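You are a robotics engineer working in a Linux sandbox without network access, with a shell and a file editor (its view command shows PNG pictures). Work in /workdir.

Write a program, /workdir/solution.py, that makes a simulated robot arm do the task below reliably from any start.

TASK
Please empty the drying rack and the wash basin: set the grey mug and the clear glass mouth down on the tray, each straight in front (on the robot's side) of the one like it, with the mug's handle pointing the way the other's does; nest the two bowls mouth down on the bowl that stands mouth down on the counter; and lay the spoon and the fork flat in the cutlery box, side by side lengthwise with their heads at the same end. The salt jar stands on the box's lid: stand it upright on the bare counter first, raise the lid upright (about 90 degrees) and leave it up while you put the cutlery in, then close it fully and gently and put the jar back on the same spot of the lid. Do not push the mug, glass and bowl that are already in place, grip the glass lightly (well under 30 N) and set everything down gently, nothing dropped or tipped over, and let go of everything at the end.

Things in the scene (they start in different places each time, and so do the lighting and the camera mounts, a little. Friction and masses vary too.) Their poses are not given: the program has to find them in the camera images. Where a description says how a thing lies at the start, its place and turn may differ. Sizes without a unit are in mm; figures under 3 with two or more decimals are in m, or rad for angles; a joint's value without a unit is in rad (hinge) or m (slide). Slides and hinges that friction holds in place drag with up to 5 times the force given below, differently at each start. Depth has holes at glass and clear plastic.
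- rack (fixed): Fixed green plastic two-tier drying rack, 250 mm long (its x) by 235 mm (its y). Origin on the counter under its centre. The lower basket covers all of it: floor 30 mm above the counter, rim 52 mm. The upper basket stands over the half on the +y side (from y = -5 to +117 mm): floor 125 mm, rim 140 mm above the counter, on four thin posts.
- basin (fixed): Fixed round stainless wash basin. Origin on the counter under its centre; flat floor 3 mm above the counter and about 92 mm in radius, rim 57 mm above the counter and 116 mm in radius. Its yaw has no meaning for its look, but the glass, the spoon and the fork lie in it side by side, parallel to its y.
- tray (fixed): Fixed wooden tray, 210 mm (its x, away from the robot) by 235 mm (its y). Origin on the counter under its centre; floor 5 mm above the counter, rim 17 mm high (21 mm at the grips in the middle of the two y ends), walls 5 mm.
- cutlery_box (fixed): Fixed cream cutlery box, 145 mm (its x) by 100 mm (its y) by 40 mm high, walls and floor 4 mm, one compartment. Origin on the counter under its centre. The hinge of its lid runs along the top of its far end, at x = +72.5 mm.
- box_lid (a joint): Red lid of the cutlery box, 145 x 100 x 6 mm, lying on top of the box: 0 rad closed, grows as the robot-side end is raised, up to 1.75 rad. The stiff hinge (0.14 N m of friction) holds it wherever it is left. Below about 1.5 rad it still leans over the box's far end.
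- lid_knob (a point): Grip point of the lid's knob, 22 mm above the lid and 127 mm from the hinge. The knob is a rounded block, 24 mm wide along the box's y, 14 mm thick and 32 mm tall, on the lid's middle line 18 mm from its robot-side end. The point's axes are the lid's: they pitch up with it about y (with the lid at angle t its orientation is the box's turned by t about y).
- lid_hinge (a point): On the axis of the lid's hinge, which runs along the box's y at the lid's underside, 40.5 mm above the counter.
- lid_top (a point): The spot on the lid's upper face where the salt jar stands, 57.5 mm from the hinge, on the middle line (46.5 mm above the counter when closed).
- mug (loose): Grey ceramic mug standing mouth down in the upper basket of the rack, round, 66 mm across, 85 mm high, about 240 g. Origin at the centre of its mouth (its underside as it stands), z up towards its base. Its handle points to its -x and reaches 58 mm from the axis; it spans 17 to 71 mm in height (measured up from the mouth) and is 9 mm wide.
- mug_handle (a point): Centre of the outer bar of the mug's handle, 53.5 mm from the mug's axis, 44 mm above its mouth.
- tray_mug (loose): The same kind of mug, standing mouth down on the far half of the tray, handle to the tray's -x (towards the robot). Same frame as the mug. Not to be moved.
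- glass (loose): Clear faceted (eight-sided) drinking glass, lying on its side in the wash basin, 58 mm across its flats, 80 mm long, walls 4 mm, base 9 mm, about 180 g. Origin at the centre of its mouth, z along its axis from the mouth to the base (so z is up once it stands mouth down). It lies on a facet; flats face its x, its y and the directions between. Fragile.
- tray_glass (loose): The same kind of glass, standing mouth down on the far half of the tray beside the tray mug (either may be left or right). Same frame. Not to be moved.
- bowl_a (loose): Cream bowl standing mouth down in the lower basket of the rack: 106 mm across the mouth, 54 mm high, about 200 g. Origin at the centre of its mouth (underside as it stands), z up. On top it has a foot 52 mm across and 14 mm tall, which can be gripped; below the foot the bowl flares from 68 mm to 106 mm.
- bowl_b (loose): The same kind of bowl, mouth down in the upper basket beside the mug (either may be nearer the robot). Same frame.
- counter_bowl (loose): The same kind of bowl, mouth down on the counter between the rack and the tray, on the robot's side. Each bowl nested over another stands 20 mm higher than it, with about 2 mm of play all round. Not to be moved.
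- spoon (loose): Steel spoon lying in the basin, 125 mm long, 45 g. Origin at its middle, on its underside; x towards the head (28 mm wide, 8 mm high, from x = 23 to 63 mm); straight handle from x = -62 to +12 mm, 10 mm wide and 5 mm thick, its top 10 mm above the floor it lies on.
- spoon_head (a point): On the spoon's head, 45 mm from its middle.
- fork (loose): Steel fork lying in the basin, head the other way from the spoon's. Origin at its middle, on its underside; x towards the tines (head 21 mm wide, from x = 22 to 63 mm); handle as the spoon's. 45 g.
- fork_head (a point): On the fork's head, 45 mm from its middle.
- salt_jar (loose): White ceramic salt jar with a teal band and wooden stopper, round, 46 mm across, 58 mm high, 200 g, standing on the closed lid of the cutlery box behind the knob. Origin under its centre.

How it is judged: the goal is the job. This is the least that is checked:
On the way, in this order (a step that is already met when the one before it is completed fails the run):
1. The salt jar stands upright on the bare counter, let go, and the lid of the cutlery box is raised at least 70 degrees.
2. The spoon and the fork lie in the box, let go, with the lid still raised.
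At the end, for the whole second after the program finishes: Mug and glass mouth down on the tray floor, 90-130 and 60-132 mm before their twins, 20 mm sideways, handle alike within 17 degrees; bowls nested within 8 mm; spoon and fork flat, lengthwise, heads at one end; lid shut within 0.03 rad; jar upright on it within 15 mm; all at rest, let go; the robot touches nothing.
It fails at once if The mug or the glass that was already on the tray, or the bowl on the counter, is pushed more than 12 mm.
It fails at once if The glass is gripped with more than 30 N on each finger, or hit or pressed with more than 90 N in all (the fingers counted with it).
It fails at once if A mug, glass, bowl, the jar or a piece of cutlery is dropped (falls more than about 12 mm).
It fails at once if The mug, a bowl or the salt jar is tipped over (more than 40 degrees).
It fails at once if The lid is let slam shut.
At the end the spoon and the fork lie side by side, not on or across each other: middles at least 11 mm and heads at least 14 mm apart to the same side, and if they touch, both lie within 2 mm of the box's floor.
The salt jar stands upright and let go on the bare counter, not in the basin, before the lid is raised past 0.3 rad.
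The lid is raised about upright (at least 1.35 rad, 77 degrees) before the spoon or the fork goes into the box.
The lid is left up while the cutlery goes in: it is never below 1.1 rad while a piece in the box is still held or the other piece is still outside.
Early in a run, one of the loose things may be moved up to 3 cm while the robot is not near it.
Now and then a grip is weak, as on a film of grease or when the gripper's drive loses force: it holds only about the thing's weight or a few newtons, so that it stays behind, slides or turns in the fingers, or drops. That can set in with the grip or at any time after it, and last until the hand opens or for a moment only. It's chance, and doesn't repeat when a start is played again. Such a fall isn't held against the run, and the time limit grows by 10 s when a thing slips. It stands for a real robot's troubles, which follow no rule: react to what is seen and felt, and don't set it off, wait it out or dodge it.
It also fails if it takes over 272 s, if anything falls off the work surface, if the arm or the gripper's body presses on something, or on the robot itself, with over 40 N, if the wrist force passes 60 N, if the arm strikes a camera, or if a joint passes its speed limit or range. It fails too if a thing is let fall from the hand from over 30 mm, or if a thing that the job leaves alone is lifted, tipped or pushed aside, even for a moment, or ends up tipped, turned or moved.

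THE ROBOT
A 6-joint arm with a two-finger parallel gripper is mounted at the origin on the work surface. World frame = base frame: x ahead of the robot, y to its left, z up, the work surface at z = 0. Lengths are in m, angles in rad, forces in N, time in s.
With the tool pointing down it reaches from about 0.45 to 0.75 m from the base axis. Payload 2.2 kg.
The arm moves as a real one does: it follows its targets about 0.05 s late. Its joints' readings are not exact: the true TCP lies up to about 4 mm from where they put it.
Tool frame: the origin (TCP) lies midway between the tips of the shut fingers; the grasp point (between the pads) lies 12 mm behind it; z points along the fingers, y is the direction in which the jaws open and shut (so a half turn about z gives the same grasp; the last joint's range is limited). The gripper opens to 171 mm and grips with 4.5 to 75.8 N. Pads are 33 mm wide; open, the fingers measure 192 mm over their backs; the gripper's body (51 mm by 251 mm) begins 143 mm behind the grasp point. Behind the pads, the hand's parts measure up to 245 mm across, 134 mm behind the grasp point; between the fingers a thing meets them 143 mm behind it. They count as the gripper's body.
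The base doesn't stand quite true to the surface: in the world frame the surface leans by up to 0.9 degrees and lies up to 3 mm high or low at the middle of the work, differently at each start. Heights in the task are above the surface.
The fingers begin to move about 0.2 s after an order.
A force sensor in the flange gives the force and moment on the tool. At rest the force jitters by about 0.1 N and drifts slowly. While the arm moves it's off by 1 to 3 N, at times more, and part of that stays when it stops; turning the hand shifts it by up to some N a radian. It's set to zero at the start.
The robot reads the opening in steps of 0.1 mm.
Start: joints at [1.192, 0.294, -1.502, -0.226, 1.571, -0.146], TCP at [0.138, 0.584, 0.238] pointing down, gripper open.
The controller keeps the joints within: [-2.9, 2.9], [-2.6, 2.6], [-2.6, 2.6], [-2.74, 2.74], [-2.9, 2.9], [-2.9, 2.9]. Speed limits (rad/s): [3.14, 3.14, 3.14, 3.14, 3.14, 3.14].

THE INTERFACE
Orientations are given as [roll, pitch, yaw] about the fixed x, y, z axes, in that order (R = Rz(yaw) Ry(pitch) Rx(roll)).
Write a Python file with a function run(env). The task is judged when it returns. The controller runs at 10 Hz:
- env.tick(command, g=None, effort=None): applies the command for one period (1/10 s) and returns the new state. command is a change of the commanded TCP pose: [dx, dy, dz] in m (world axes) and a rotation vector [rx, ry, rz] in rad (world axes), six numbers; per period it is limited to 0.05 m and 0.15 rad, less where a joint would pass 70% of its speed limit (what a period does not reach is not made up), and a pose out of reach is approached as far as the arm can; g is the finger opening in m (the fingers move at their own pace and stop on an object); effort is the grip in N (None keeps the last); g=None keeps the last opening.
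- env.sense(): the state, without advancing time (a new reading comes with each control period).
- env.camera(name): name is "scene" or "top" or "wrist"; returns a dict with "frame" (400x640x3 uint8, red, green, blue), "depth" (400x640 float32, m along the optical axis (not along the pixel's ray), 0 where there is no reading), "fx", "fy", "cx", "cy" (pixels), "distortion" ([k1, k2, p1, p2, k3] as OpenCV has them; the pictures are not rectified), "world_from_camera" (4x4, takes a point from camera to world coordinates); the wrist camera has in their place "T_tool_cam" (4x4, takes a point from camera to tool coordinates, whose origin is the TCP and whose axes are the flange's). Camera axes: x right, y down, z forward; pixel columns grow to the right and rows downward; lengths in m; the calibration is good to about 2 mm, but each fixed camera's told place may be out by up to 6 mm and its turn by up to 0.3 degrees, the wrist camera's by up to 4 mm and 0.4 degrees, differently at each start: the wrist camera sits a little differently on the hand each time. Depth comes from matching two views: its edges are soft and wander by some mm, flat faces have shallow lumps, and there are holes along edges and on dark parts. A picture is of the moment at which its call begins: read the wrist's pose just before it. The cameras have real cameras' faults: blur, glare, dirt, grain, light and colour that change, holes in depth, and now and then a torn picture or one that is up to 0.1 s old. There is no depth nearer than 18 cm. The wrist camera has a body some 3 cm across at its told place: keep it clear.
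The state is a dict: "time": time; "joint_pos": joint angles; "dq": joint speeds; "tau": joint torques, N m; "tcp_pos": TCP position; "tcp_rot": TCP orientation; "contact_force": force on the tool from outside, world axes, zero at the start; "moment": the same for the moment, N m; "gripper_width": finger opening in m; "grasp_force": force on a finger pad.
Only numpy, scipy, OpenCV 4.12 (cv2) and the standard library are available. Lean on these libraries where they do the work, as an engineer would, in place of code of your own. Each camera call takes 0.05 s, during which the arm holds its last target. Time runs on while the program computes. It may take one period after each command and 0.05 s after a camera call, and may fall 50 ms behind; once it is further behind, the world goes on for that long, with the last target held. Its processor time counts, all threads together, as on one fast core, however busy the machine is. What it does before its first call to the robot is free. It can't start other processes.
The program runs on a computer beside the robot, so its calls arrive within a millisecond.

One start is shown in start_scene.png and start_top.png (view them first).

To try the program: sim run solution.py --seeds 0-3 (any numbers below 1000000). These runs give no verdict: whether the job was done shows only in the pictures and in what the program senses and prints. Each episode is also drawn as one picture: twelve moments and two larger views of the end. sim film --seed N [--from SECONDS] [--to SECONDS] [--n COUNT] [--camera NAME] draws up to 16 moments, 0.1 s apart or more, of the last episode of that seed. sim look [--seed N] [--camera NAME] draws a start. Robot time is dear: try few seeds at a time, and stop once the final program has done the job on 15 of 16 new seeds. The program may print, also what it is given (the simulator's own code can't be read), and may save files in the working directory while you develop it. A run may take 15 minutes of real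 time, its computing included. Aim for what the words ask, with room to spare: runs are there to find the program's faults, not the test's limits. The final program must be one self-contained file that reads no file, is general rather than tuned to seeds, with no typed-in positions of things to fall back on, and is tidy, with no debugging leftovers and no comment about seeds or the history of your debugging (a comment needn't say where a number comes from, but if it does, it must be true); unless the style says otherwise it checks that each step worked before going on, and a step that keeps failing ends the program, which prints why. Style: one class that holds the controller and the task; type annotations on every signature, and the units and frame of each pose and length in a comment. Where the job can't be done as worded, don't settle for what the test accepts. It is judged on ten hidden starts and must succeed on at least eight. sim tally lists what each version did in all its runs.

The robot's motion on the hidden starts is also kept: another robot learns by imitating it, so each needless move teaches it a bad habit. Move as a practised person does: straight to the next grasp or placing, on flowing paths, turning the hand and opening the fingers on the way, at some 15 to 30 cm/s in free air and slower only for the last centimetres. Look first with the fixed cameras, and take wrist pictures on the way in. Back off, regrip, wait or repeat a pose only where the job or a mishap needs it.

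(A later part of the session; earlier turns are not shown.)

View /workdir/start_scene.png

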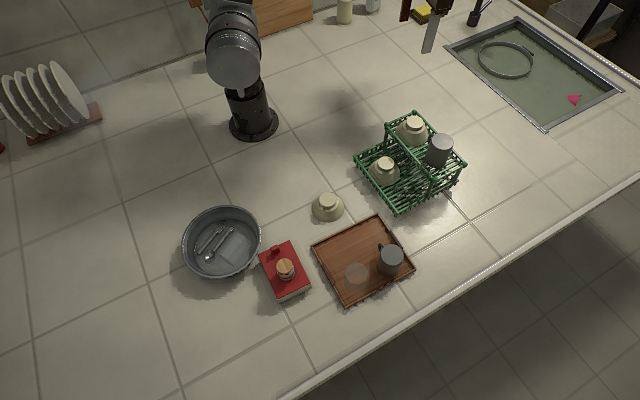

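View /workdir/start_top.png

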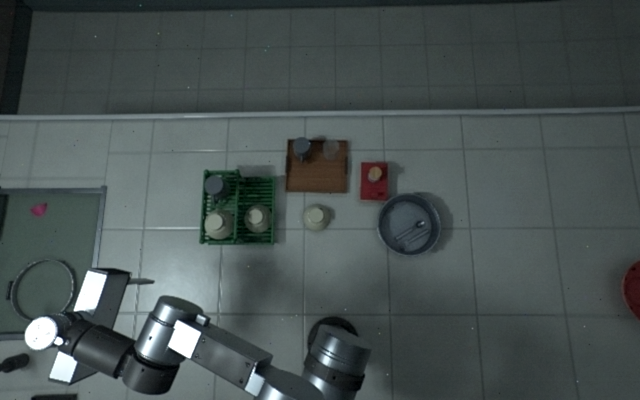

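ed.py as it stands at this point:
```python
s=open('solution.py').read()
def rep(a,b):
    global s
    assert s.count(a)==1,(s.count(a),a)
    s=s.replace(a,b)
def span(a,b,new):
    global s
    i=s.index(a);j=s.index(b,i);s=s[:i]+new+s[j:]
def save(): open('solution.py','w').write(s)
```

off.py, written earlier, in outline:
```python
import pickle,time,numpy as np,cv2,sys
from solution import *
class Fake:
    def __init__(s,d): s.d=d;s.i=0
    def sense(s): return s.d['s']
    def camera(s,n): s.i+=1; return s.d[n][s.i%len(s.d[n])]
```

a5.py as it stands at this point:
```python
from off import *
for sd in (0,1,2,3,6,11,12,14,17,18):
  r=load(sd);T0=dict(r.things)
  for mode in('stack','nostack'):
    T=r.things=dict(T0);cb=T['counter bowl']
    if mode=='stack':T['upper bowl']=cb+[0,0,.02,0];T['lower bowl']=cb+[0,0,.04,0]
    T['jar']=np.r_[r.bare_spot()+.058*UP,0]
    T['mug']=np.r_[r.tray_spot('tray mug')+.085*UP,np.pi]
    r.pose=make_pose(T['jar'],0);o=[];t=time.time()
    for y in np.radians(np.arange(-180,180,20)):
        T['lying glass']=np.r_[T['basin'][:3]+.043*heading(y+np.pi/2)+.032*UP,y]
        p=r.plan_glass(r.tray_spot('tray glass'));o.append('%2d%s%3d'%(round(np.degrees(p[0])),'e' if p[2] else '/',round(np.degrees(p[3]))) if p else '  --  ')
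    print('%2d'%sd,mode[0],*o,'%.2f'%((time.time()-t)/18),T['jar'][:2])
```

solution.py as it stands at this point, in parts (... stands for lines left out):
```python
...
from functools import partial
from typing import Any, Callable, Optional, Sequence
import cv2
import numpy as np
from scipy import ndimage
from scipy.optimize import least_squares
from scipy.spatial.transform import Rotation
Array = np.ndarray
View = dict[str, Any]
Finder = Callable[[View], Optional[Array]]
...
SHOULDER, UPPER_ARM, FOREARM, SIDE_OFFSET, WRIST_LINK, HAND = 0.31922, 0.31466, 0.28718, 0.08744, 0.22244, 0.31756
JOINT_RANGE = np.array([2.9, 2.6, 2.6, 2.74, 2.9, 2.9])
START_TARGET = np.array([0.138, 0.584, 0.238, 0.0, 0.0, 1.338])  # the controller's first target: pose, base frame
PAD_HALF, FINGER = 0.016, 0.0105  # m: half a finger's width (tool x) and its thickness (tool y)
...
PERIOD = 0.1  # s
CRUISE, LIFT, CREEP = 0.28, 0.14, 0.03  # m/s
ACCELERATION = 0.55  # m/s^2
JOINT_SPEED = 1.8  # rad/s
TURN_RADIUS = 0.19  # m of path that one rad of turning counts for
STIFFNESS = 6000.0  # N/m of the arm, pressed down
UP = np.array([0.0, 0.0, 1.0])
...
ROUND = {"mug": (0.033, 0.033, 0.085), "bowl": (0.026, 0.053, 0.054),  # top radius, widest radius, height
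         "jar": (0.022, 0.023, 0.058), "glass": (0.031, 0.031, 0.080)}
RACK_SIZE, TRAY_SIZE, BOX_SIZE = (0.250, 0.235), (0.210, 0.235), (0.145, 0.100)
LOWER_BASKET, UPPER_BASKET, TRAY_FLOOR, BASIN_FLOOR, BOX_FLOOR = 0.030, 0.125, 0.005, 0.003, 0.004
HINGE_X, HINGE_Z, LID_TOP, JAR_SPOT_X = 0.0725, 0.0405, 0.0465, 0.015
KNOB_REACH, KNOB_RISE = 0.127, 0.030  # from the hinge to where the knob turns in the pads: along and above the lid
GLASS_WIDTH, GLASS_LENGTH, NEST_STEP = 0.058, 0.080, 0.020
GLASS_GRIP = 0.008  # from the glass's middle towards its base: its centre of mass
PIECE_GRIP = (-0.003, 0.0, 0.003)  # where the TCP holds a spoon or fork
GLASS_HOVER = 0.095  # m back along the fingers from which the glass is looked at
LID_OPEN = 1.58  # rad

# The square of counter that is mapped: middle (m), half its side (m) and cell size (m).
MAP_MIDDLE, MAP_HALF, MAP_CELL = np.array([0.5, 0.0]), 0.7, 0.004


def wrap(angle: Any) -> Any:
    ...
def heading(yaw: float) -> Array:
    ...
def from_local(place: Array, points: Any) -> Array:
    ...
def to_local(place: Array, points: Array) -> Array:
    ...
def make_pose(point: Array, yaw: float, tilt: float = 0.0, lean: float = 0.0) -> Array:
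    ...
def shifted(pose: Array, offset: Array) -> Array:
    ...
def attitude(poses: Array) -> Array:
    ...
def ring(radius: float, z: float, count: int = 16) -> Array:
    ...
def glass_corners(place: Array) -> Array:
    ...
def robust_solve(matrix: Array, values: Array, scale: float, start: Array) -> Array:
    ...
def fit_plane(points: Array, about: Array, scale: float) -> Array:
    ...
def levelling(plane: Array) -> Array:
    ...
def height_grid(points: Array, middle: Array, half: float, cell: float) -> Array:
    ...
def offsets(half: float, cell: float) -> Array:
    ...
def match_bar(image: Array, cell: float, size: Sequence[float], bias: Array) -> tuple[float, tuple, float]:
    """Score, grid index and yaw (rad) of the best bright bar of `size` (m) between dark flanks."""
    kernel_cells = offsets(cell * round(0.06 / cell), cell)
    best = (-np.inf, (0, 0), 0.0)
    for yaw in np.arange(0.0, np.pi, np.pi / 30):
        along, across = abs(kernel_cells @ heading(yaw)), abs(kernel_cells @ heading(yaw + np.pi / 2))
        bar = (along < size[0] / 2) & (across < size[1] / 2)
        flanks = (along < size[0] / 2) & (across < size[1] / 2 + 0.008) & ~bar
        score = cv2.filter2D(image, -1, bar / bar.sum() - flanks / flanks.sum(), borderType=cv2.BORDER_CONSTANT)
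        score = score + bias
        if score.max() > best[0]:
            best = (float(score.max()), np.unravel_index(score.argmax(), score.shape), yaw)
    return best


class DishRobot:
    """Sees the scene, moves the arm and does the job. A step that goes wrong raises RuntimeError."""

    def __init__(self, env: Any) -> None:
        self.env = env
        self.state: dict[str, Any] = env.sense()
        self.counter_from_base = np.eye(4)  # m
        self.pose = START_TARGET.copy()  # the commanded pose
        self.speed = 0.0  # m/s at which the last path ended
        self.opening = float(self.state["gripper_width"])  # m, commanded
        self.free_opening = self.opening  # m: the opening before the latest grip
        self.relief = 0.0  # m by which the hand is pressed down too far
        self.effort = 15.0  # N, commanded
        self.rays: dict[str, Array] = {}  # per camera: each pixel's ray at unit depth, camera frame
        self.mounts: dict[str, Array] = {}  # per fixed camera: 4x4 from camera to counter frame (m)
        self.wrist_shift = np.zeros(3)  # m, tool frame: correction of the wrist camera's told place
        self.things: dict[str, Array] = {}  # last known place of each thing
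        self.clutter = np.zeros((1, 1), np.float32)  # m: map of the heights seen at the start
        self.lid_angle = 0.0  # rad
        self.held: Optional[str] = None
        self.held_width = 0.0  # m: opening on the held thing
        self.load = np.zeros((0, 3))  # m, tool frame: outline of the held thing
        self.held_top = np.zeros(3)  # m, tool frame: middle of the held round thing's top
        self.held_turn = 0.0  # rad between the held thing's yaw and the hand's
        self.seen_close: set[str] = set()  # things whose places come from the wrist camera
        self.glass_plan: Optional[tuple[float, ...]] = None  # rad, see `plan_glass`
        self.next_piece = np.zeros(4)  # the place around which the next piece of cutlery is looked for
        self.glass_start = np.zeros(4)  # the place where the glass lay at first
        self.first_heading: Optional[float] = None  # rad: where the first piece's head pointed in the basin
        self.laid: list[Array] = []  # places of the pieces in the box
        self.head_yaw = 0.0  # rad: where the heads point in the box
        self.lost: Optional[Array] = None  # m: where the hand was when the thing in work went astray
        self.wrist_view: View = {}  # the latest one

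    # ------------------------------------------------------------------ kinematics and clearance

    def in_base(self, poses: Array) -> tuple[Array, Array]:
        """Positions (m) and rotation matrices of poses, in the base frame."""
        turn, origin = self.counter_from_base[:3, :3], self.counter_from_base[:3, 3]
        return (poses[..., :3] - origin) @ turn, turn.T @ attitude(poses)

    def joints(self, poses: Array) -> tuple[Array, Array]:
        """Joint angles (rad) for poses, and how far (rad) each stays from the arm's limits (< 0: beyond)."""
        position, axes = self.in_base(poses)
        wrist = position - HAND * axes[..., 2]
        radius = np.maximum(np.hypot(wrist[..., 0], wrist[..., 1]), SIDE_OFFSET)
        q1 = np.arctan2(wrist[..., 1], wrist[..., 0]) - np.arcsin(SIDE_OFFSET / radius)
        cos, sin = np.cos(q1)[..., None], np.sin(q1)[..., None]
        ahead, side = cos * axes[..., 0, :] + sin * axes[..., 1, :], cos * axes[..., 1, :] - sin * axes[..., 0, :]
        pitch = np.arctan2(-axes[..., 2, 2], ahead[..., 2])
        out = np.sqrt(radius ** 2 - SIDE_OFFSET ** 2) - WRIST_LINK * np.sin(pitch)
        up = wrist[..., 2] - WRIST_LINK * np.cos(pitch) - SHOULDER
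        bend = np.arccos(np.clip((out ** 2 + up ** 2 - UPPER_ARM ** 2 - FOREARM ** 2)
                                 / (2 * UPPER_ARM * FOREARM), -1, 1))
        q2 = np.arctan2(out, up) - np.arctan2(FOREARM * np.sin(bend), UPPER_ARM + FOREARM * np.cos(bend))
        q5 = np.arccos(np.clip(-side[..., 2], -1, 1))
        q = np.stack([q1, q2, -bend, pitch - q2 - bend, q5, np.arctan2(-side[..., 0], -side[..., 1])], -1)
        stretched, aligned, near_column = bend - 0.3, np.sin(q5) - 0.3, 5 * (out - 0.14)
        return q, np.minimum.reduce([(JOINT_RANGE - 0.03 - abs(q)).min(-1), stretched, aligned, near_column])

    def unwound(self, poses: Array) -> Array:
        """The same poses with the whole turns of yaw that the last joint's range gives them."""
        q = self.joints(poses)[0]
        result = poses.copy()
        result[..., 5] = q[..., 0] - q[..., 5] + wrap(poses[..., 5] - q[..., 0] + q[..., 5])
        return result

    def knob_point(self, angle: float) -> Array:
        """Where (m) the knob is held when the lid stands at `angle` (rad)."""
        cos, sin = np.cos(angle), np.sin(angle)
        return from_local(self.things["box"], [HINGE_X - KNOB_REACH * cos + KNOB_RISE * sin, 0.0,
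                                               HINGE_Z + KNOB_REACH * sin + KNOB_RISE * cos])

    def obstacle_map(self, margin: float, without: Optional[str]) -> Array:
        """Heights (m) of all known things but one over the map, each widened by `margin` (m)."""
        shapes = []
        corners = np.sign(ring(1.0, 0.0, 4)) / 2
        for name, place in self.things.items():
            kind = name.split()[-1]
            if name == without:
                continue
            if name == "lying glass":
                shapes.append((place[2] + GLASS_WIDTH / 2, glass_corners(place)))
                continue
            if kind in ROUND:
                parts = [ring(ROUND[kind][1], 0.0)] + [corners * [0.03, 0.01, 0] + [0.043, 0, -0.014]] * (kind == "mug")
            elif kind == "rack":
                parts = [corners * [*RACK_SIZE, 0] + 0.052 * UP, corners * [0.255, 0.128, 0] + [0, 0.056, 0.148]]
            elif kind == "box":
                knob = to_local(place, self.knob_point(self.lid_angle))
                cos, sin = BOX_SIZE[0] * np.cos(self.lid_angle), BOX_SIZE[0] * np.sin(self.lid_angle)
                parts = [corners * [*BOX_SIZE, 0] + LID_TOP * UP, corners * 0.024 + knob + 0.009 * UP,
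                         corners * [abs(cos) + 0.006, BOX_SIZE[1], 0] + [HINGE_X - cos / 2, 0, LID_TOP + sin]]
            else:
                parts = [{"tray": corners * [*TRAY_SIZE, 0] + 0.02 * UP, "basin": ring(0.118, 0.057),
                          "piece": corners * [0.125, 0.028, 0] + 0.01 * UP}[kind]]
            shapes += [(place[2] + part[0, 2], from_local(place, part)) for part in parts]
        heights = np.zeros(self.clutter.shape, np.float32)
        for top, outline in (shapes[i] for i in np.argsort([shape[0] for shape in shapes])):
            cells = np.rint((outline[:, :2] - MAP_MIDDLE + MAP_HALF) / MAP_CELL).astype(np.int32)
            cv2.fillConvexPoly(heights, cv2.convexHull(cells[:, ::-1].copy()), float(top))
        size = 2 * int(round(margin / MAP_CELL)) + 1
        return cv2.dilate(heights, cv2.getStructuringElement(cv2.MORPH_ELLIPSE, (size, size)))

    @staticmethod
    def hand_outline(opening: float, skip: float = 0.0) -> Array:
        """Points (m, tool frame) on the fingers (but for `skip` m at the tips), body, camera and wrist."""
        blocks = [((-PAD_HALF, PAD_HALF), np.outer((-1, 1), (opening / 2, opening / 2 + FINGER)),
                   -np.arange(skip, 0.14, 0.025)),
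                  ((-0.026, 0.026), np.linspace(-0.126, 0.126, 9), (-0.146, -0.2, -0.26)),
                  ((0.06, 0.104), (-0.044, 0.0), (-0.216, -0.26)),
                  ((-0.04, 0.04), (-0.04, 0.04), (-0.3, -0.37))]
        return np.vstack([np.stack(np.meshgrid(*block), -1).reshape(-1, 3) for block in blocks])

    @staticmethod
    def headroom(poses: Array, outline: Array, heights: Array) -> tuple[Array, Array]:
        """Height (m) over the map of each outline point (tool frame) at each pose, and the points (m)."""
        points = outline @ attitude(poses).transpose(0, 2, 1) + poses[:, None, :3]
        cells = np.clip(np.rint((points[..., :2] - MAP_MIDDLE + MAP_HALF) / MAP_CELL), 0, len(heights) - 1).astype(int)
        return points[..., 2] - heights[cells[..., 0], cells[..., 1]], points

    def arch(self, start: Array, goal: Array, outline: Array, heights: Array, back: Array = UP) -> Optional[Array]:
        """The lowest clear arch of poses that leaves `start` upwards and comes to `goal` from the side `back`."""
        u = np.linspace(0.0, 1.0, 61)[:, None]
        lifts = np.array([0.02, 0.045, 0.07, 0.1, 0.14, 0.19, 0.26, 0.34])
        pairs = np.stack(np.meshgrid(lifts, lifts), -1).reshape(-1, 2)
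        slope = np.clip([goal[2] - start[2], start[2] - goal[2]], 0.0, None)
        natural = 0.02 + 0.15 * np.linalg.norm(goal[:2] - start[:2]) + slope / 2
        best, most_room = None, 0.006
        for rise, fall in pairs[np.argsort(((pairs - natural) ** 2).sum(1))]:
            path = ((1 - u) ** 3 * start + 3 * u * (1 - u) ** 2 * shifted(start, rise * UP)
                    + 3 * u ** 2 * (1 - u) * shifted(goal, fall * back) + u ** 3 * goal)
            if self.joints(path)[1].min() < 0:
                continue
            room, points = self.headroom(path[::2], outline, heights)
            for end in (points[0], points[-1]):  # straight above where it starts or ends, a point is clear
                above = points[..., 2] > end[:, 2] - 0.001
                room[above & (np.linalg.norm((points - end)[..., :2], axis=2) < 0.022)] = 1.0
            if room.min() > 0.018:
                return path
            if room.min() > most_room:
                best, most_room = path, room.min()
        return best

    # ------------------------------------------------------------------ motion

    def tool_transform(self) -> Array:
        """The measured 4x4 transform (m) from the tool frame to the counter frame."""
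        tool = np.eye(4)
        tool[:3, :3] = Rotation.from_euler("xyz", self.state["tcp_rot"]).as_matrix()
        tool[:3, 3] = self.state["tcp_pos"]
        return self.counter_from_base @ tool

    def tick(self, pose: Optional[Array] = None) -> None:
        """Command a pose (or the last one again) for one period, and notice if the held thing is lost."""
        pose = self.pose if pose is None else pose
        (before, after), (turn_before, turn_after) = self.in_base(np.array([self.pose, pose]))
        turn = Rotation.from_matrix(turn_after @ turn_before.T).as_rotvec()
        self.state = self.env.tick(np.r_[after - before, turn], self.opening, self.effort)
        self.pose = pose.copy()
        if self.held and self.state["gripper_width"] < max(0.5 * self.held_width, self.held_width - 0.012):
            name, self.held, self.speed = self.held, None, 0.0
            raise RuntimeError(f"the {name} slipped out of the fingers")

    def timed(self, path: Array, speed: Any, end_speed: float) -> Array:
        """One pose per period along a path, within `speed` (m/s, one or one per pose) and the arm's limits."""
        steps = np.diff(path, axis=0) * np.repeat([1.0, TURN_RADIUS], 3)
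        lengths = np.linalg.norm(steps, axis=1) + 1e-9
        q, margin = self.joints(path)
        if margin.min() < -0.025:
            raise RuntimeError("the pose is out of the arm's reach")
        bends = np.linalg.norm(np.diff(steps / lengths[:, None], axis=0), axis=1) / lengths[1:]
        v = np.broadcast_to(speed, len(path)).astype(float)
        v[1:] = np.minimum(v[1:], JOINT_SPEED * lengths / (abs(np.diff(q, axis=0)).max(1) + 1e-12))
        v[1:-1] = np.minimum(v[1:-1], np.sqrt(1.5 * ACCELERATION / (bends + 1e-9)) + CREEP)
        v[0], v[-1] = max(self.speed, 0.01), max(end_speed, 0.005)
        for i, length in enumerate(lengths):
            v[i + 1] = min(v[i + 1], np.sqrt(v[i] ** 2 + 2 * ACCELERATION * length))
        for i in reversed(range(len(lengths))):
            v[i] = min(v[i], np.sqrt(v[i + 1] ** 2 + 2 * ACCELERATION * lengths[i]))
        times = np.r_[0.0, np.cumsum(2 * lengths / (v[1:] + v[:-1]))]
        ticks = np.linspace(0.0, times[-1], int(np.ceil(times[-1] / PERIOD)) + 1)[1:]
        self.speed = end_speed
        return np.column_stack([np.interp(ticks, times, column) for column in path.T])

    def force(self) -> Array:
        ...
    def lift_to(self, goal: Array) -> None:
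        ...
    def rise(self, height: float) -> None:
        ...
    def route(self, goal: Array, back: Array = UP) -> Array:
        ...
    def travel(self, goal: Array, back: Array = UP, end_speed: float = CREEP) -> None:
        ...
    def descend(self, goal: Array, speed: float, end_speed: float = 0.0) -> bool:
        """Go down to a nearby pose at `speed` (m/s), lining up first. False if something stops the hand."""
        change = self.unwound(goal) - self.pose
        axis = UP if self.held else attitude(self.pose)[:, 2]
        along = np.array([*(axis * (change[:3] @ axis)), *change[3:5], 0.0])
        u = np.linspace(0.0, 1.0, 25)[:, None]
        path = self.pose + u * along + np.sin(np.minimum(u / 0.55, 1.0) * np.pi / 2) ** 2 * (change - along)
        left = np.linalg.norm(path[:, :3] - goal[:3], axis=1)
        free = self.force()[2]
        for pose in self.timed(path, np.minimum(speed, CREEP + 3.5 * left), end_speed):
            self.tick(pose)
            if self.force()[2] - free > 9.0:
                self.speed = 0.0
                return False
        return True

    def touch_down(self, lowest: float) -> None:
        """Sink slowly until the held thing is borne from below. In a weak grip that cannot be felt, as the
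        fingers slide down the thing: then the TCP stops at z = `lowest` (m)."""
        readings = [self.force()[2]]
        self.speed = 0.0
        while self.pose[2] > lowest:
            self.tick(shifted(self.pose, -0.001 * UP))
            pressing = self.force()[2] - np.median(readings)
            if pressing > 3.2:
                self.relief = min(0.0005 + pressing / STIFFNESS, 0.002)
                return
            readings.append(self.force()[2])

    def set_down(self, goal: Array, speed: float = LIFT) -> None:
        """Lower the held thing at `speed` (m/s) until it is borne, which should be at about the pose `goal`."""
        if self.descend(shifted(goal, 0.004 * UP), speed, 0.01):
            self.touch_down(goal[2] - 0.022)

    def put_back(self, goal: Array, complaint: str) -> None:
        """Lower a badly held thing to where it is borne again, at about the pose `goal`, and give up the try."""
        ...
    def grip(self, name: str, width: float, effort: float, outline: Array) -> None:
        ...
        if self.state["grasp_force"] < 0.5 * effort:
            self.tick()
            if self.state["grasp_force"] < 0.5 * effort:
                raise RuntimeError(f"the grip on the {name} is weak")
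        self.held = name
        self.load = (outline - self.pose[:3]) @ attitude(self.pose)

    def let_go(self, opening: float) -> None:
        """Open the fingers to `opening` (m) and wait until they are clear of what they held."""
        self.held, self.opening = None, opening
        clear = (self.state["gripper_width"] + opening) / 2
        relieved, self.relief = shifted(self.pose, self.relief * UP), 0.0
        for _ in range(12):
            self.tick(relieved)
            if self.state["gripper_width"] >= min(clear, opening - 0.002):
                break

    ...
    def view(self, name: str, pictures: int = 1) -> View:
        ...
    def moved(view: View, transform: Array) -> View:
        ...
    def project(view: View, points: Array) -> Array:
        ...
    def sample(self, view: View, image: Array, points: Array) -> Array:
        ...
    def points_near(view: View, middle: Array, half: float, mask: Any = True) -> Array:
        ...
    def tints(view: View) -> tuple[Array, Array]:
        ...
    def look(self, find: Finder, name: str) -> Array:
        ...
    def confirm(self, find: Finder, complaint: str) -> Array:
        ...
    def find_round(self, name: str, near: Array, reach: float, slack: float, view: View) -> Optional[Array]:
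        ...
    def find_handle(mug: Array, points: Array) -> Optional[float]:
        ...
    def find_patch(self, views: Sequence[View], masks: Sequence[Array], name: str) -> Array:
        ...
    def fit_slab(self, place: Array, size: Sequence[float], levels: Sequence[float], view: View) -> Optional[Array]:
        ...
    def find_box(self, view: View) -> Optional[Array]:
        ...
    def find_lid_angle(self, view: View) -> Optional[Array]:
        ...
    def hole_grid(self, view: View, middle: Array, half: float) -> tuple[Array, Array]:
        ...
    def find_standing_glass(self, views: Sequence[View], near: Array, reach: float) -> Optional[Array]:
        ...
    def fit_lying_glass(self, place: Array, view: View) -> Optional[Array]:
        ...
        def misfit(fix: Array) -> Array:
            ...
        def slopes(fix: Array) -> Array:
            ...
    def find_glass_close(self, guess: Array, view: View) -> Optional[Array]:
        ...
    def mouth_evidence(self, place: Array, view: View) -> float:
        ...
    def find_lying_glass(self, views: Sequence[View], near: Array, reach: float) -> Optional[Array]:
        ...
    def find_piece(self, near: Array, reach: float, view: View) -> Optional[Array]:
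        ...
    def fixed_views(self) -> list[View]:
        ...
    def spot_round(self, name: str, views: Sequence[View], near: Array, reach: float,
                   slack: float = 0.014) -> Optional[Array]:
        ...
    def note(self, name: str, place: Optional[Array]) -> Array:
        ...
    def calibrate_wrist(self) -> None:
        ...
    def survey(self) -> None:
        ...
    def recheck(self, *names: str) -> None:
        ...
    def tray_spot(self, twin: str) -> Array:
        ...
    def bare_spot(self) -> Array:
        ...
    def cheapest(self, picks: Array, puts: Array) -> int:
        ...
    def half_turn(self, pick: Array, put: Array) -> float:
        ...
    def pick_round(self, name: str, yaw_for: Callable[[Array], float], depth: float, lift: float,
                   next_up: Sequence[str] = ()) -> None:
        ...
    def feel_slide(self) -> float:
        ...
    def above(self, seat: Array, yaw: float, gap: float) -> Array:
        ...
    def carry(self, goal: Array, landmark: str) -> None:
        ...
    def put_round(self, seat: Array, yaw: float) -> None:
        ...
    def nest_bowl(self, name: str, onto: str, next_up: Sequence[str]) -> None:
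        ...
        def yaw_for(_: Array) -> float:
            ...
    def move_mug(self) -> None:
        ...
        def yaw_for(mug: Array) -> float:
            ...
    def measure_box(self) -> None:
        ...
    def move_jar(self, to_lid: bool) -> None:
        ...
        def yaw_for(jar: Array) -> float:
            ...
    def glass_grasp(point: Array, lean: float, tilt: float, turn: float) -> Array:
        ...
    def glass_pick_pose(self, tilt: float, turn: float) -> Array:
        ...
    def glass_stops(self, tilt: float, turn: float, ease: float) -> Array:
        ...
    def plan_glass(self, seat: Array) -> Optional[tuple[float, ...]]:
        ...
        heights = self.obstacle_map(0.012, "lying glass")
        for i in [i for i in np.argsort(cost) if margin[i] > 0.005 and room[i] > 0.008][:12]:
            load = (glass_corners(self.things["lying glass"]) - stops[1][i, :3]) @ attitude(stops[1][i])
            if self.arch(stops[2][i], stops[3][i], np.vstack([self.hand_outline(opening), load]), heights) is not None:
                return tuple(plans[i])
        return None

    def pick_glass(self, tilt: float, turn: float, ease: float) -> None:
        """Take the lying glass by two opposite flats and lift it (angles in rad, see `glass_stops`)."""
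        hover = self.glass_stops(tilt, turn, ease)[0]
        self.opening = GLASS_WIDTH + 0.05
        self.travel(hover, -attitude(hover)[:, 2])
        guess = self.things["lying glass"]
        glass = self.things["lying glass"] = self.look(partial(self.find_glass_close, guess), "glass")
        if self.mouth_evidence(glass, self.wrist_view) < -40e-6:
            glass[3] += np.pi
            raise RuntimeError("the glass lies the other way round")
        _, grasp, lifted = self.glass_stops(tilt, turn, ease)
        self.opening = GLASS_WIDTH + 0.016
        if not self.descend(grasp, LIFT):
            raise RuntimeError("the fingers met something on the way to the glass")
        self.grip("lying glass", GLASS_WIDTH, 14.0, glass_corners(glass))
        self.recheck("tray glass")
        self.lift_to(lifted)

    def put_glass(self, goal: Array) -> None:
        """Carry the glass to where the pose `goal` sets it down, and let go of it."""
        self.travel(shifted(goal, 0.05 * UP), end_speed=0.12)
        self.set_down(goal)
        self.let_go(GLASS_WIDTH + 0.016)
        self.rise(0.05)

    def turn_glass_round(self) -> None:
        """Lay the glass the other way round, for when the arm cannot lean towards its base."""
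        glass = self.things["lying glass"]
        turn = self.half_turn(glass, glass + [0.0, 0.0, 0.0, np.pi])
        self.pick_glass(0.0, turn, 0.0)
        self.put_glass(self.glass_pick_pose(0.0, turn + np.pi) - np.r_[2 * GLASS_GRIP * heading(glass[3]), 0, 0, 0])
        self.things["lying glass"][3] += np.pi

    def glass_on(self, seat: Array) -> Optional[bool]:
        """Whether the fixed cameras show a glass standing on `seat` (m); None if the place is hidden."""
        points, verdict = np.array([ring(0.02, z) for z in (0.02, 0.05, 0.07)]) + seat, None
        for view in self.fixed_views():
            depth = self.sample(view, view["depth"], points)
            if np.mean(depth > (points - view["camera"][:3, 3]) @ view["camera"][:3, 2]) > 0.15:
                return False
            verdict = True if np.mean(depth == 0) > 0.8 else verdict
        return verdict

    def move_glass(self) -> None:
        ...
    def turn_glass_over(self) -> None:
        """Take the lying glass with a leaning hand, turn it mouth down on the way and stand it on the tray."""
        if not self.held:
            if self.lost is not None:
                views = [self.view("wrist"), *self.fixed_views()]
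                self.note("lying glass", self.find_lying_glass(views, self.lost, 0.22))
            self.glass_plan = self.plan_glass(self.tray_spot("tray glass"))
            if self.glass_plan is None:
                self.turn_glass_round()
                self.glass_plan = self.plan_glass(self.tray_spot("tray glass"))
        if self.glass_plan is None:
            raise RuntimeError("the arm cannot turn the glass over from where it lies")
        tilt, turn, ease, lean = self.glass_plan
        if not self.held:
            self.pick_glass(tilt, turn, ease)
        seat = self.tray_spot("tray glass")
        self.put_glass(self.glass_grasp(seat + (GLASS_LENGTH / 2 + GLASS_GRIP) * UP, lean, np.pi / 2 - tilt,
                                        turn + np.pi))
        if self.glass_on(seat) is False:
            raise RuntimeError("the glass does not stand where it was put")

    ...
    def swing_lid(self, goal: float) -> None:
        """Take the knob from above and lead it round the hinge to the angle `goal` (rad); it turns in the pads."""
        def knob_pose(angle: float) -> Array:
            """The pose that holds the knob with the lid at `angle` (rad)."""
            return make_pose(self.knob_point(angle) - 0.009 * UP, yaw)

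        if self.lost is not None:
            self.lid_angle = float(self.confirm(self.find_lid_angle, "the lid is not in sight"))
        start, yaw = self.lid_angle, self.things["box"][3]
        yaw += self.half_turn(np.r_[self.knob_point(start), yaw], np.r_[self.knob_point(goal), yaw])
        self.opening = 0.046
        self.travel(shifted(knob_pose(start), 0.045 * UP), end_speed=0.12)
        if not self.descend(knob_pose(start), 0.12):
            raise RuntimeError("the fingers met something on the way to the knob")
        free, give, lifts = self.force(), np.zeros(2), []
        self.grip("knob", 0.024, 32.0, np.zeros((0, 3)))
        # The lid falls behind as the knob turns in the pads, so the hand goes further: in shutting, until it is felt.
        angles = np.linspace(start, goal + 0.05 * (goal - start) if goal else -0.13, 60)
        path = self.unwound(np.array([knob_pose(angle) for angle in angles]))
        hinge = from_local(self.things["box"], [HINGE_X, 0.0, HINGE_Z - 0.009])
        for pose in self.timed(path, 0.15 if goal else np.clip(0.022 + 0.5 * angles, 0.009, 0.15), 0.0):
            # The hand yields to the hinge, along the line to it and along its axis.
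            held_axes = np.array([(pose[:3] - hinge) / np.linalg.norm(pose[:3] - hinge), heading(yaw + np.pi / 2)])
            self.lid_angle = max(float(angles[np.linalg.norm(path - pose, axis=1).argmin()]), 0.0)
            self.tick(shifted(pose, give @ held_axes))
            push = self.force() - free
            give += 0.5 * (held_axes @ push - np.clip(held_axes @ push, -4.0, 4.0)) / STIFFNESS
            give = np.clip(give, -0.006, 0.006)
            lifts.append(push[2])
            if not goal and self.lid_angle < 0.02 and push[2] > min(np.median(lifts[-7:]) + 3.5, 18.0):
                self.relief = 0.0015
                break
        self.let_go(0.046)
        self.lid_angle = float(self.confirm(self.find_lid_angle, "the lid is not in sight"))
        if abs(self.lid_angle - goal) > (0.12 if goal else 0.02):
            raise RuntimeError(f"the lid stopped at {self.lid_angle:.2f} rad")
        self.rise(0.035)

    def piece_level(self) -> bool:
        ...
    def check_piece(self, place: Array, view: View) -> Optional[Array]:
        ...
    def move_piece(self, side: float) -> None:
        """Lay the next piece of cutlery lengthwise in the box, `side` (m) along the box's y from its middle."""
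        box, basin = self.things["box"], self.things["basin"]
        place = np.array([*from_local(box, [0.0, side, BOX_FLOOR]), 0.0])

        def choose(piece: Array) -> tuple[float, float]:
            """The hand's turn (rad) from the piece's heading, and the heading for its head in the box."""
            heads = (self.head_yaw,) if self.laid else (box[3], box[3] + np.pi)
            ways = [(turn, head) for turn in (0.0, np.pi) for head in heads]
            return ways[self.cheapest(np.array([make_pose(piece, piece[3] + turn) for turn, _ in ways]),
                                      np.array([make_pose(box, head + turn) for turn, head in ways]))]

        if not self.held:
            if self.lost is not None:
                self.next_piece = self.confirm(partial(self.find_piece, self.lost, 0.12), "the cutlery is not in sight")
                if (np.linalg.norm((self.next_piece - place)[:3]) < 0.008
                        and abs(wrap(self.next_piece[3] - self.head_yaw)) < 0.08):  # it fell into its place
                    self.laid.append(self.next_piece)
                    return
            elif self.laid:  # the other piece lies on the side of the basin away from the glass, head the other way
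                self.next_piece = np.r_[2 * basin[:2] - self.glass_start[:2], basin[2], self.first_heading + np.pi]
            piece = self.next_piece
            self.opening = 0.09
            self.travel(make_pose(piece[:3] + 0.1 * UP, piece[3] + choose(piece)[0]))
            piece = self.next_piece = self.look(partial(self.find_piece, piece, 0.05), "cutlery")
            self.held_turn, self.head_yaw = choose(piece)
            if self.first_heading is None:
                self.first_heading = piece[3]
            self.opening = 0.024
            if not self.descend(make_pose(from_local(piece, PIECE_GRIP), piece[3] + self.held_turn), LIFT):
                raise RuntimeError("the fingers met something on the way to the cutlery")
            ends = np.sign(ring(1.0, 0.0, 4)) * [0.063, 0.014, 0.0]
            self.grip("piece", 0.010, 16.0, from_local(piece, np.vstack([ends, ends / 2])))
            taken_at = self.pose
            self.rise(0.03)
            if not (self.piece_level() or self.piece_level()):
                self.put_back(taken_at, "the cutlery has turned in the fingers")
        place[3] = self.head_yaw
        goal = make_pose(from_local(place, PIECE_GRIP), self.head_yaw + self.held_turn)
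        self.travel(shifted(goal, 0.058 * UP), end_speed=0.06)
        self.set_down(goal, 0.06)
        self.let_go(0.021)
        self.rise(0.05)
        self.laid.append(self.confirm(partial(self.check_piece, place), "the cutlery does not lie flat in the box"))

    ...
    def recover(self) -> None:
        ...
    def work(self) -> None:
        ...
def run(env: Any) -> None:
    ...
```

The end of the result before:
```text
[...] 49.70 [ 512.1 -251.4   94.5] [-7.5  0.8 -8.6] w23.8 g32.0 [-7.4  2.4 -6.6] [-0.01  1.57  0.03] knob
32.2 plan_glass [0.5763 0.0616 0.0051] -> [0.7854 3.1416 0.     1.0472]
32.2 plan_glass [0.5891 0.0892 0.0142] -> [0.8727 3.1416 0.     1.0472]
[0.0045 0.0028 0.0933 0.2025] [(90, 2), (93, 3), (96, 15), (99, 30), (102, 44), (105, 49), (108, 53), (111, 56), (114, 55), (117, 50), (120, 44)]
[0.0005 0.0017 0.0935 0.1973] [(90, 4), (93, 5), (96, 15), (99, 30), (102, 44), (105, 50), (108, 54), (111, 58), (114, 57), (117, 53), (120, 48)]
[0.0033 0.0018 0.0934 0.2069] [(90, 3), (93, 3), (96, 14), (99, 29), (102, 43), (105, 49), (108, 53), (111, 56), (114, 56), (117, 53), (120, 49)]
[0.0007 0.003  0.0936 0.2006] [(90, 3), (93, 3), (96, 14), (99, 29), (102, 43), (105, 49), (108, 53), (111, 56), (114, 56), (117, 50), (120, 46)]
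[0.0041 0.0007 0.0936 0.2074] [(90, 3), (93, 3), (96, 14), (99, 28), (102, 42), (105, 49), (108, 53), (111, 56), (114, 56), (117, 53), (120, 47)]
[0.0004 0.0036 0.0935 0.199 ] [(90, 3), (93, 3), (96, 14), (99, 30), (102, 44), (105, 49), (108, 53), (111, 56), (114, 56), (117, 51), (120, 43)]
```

```bash
cd /workdir; python3 - <<'E'
from ed import *
rep("GLASS_GRIP = 0.008  # from the glass's middle towards its base: its centre of mass\n","BASIN_WALL = ((0.0935, 0.102, 0.111, 0.122), (0.003, 0.044, 0.057, 0.057))  # radii, and the heights there\n")
span("    @staticmethod\n    def glass_grasp(","    def pick_glass(",'''    @staticmethod
    def glass_grasp(point: Array, lean: float, tilt: float, turn: float) -> Array:
        """The pose that holds the glass at `point` (m), jaws level, leaning by `tilt` towards `lean` (rad).
        With `turn` 0 the wrist camera is on the hand's lower side, with pi on its upper side."""
        pose = make_pose(point, lean + turn, tilt, lean)
        return shifted(pose, -0.005 * (np.cos(tilt) * UP + np.sin(tilt) * heading(lean)))

    @staticmethod
    def glass_grip(tilt: float) -> float:
        """How far (m) from the glass's middle towards its base to aim, so that pads which lean by `tilt` (rad)
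        bear around its centre of mass."""
        return min(0.009, 0.017 - 0.019 * tilt)

    def glass_pick_pose(self, tilt: float, turn: float, ease: float = 0.0) -> Array:
        """The pose that takes the lying glass leaning by `tilt` towards its base, straightened by `ease` (rad)."""
        glass = self.things["lying glass"]
        return self.glass_grasp(from_local(glass, [self.glass_grip(tilt), 0.0, 0.0]), glass[3], tilt - ease, turn)

    def glass_put_pose(self, seat: Array, tilt: float, turn: float, lean: float) -> Array:
        """The pose that stands a glass so taken mouth down on `seat` (m), leaning towards `lean` (rad)."""
        point = seat + (GLASS_LENGTH / 2 + self.glass_grip(tilt)) * UP
        return self.glass_grasp(point, lean, np.pi / 2 - tilt, turn + np.pi)

    def glass_stops(self, tilt: float, turn: float, ease: float) -> Array:
        """The poses to look at, take and lift the lying glass from; the first and last lean `ease` (rad) less,
        and the first is steep enough to see, and to come in, over the basin's rim."""
        hover = self.glass_pick_pose(tilt, turn, max(ease, tilt - 0.45))
        return self.unwound(np.array([shifted(hover, -GLASS_HOVER * attitude(hover)[:, 2]),
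                                      self.glass_pick_pose(tilt, turn),
                                      shifted(self.glass_pick_pose(tilt, turn, ease), 0.04 * UP)]))

    def basin_room(self, poses: Array, opening: float) -> Array:
        """Least height (m) over the basin's wall of the fingers' edges at each pose, allowing 3 mm sideways."""
        edges = np.meshgrid((-PAD_HALF, PAD_HALF), np.array([-1, 1]) * (opening / 2 + FINGER),
                            -np.arange(0.0, 0.14, 0.004))
        points = np.stack(edges, -1).reshape(-1, 3) @ attitude(poses).transpose(0, 2, 1) + poses[:, None, :3]
        x, y, z = (points - self.things["basin"][:3]).T
        return (z - np.interp(np.hypot(x, y) + 0.003, *BASIN_WALL, right=0.0)).min(0)

    def plan_glass(self, seat: Array) -> Optional[tuple[float, ...]]:
        """Share the glass's quarter turn between picking and putting on `seat` (m), as reach and room allow.
        Returns the arguments of `glass_stops` and the heading that the hand leans to at the put (all rad)."""
        leans = np.radians(np.arange(0, 360, 10))
        grasps = [(tilt, turn, ease) for tilt in np.radians(np.arange(18, 52, 4)) for turn in (0.0, np.pi)
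                  for ease in (0.0, 0.25)]
        plans = np.array([(*grasp, lean) for grasp in grasps for lean in leans])
        picks = np.array([self.glass_stops(*grasp) for grasp in grasps])
        puts = self.unwound(np.array([self.glass_put_pose(seat, tilt, turn, lean) for tilt, turn, _, lean in plans]))
        stops = [*np.repeat(picks, len(leans), axis=0).transpose(1, 0, 2), shifted(puts, 0.05 * UP), puts]
        q, margins = self.joints(np.vstack(stops))
        q, margin = q.reshape(len(stops), -1, 6), margins.reshape(len(stops), -1).min(0)
        heights, hand = self.obstacle_map(0.008, "lying glass"), self.hand_outline(GLASS_OPENING)
        room = np.minimum(self.headroom(picks[:, 1], hand[hand[:, 2] < -0.11], heights)[0].min(1),
                          self.basin_room(picks[:, 1], GLASS_OPENING) + 0.005)
        room = np.minimum(np.repeat(room, len(leans)), self.headroom(puts, hand, heights)[0].min(1))
        cost = (abs(q[0] - self.joints(self.pose)[0]).max(1) + abs(q[-1] - q[1]).max(1) + 0.5 * abs(q[-1, :, 5])
                + 10 * np.maximum(0.2 - margin, 0) + 200 * np.maximum(0.02 - room, 0)
                + 2 * abs(plans[:, 0] - 0.7) + 2 * plans[:, 2])
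        heights = self.obstacle_map(0.012, "lying glass")
        for i in [i for i in np.argsort(cost) if margin[i] > 0.005 and room[i] > 0.008][:12]:
            load = (glass_corners(self.things["lying glass"]) - stops[1][i, :3]) @ attitude(stops[1][i])
            if self.arch(stops[2][i], stops[3][i], np.vstack([hand, load]), heights) is not None:
                return tuple(plans[i])
        return None

''')
s_=None
import ed
ed.s=ed.s.replace("GLASS_WIDTH + 0.016","GLASS_OPENING")
rep("GLASS_HOVER = ","GLASS_OPENING = 0.069  # m: opening of the fingers around the glass\nGLASS_HOVER = ")
rep("opening: float, skip: float = 0.0)","opening: float)");rep(" (but for `skip` m at the tips)","");rep("-np.arange(skip,","-np.arange(0.0,")
span("        self.put_glass(self.glass_pick_pose(0.0","    def glass_on",'''        self.things["lying glass"][3] += np.pi
        self.put_glass(self.glass_pick_pose(0.0, turn))

''')
span("        self.put_glass(self.glass_grasp(","        if self.glass_on(seat) is",'''        self.put_glass(self.glass_put_pose(seat, tilt, turn, lean))
''')
rep("min(0.0005 + pressing / STIFFNESS, 0.002)","min(0.001 + pressing / STIFFNESS, 0.003)")
rep('''speed: float = LIFT) -> None:
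        """Lower the held thing at `speed` (m/s) until it is borne, which should be at about the pose `goal`."""''','''speed: float = LIFT, beyond: float = 0.022) -> None:
        """Lower the held thing at `speed` (m/s) until it is borne: at the pose `goal`, or up to `beyond` (m) lower."""''')
rep("goal[2] - 0.022","goal[2] - beyond")
rep("        self.set_down(goal, 0.06)\n","        self.set_down(goal, 0.06, 0.0005)  # any lower, and the fingertips would drag on the floor as they open\n")
rep('''        free = self.force()[2]
''','''        free = self.force()[2]
        if self.lost is not None:  # after a mishap, things may lie in the way
            speed = min(speed, 0.06)
''')
rep('''        for pose in self.timed(path, 0.15 if goal else np.clip(0.022 + 0.5 * angles, 0.009, 0.15), 0.0):''','''        for pose in self.timed(path, np.clip((0.05 if goal else 0.022) + 0.5 * angles, 0.009, 0.15), 0.0):''')
save()
E
cat > a5.py <<'E'
from off import *
for sd in range(20):
    r=load(sd);T=r.things;cb=T['counter bowl'];T['upper bowl']=cb+[0,0,.02,0];T['lower bowl']=cb+[0,0,.04,0]
    T['jar']=np.r_[r.bare_spot()+.058*UP,0];T['mug']=np.r_[r.tray_spot('tray mug')+.085*UP,np.pi]
    o=[];g0=T['lying glass'].copy();off=np.linalg.norm((g0-T['basin'])[:2]);t=time.time()
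    for y in [g0[3],*np.radians(np.arange(-180,180,24))]:
        r.pose=make_pose(T['jar'][:3]+.015*UP,0);r.opening=.108;r.state['gripper_width']=.06
        T['lying glass']=np.r_[T['basin'][:3]+off*heading(y+np.pi/2)+.032*UP,y]
        p=r.plan_glass(r.tray_spot('tray glass'));f=' '
        if p:
            S=r.glass_stops(*p[:3])
            try: r.route(S[0],-attitude(S[0])[:,2])
            except RuntimeError: f='R'
            if r.joints(np.linspace(S[0],S[1],20))[1].min()<-.01: f='J'
            r.pose=r.unwound(shifted(r.glass_put_pose(r.tray_spot('tray glass'),p[0],p[1],p[3]),.05*UP));r.opening=.046;T['glass']=np.r_[r.tray_spot('tray glass')+.08*UP,0]
            try: r.route(make_pose(r.knob_point(0)+.036*UP,T['box'][3]))
            except RuntimeError: f='K'
            del T['glass']
        o.append('%2d%s%3d%s'%(round(np.degrees(p[0])),'e' if p[2] else '/',round(np.degrees(p[3])),f) if p else '  --   ')
    print('%2d %.0f'%(sd,off*1e3),*o,'%.2f'%((time.time()-t)/16))
E
OMP_NUM_THREADS=1 python3 a5.py
```

```text
 0 39 34e250J 30e270  30/280  42/ 80  42/ 80  46/ 90  34/230  30/230  30/230  34/230  34/230  30/230  42/210    --      --      --    0.09
 1 39 38/220  38/270  42/ 70  42/ 70  38/120  34/110  38/110  38/120  38/120  38/130  38/150  38/220  34e220J   --      --    30e110J 0.09
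 2 45 42/110  42/280  46/ 60  42/140  34/100  42/110  42/110  42/260  42/260  42/260  42/260  42/160  42/260    --      --    34e100  0.10
 3 46 38/240  34/270  38/300  42/ 80  42/100  38/230  34/230  38/240  38/240  38/240  38/230  38/230  30e240  26e240  26e240  30e250  0.08
 4 45   --    42/270  46/ 60  38/ 90  38/ 90  38/ 90    --      --    38/ 90  42/270  42/140  46/210  42/270  42/270    --    42/270  0.09
 5 44 34/240  30/270  30/290  30/290  42/140  38/240  30e240  30/240  30/240  34/240  34/240  34/240  30/260  26e250  26e250  30e260  0.08
 6 42 34/220  34/260  38/290  46/ 90  46/100  34/220  34/220  34/220  38/240  38/240  34/220  34/220  34/220  34e220  30e250  34e250  0.09
 7 41 30/280  30e260  30/280  46/ 70  30/210  30/220  38/230  34/230  30/230  38/230  30/210  30/210  22/210  26e260  26e260  30e260  0.09
 8 40 38/140  34/ 90  30/ 70  30/ 70  38/110  38/100  34e100  34/100  38/120  38/130  38/140  38/270  38/270  34e100  30e 70  34e100  0.10
 9 43 42/ 80  30/110  42/ 70  42/ 70  30/110  30/110  30/110  34/110  38/110  46/250  46/250  50/170  50/210  30e110  30e110  30e110  0.09
10 42 30/290  30e280  30/290  46/ 80  46/100  46/100  38/240  38/240  38/240  30/240  30/240  30/240  22/230  18e230    --    30e280J 0.09
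11 46 38/230  34/270  38/300  42/ 80  42/ 90  42/ 90  42/ 90  38/230  38/240  38/240  38/240  38/230  30e230J   --      --    30e240  0.08
12 46 38/240  38/280  42/ 80  42/ 80  38/220  38/230  38/240  38/240  38/240  38/230  38/220  38/220  30e230    --    30e230J 30e260  0.09
13 44 34/120  34e110  38/ 70  38/ 70  34/120  34/120  34/120  34/120  38/120  42/130  42/150  42/220  42/220  30e100J   --    34e110  0.10
14 39 30e110  30e110  38/ 80  38/ 80  38/120  30/110  38/110  38/120  38/120  38/130  38/140  46/210  30e110    --      --    30e110  0.10
15 43 30/220  30e270  30/280  46/ 90  30/220  34/230  30/230  38/240  38/240  34/230  30/220  30/220  30e240  26e230J 26e230  30e250  0.09
16 42 50/340  38/270  50/340  38/110  38/110  38/110  38e110  38/110  38/270  38/270  38/270  38/270  38/270    --      --    38/270  0.09
17 38 26e260  30e260  38/300  42/ 90  42/ 90  42/ 90  42/ 90  38/240  38/240  38/240  38/240  38/240  34e250  30e260J 30e260J 30e260  0.08
18 39 30e270  30/270  38/300  46/ 80  46/100  38/230  38/240  38/240  38/240  38/240  38/230  38/230  34/250  30e270  30e270  30e270  0.09
19 37 26e230J 26e290  26/290  42/ 90  42/ 90  46/100  38/240  34/240  30/240  38/240  30/240  38/220  22e230  22e230J 22e230  30e260J 0.09
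```

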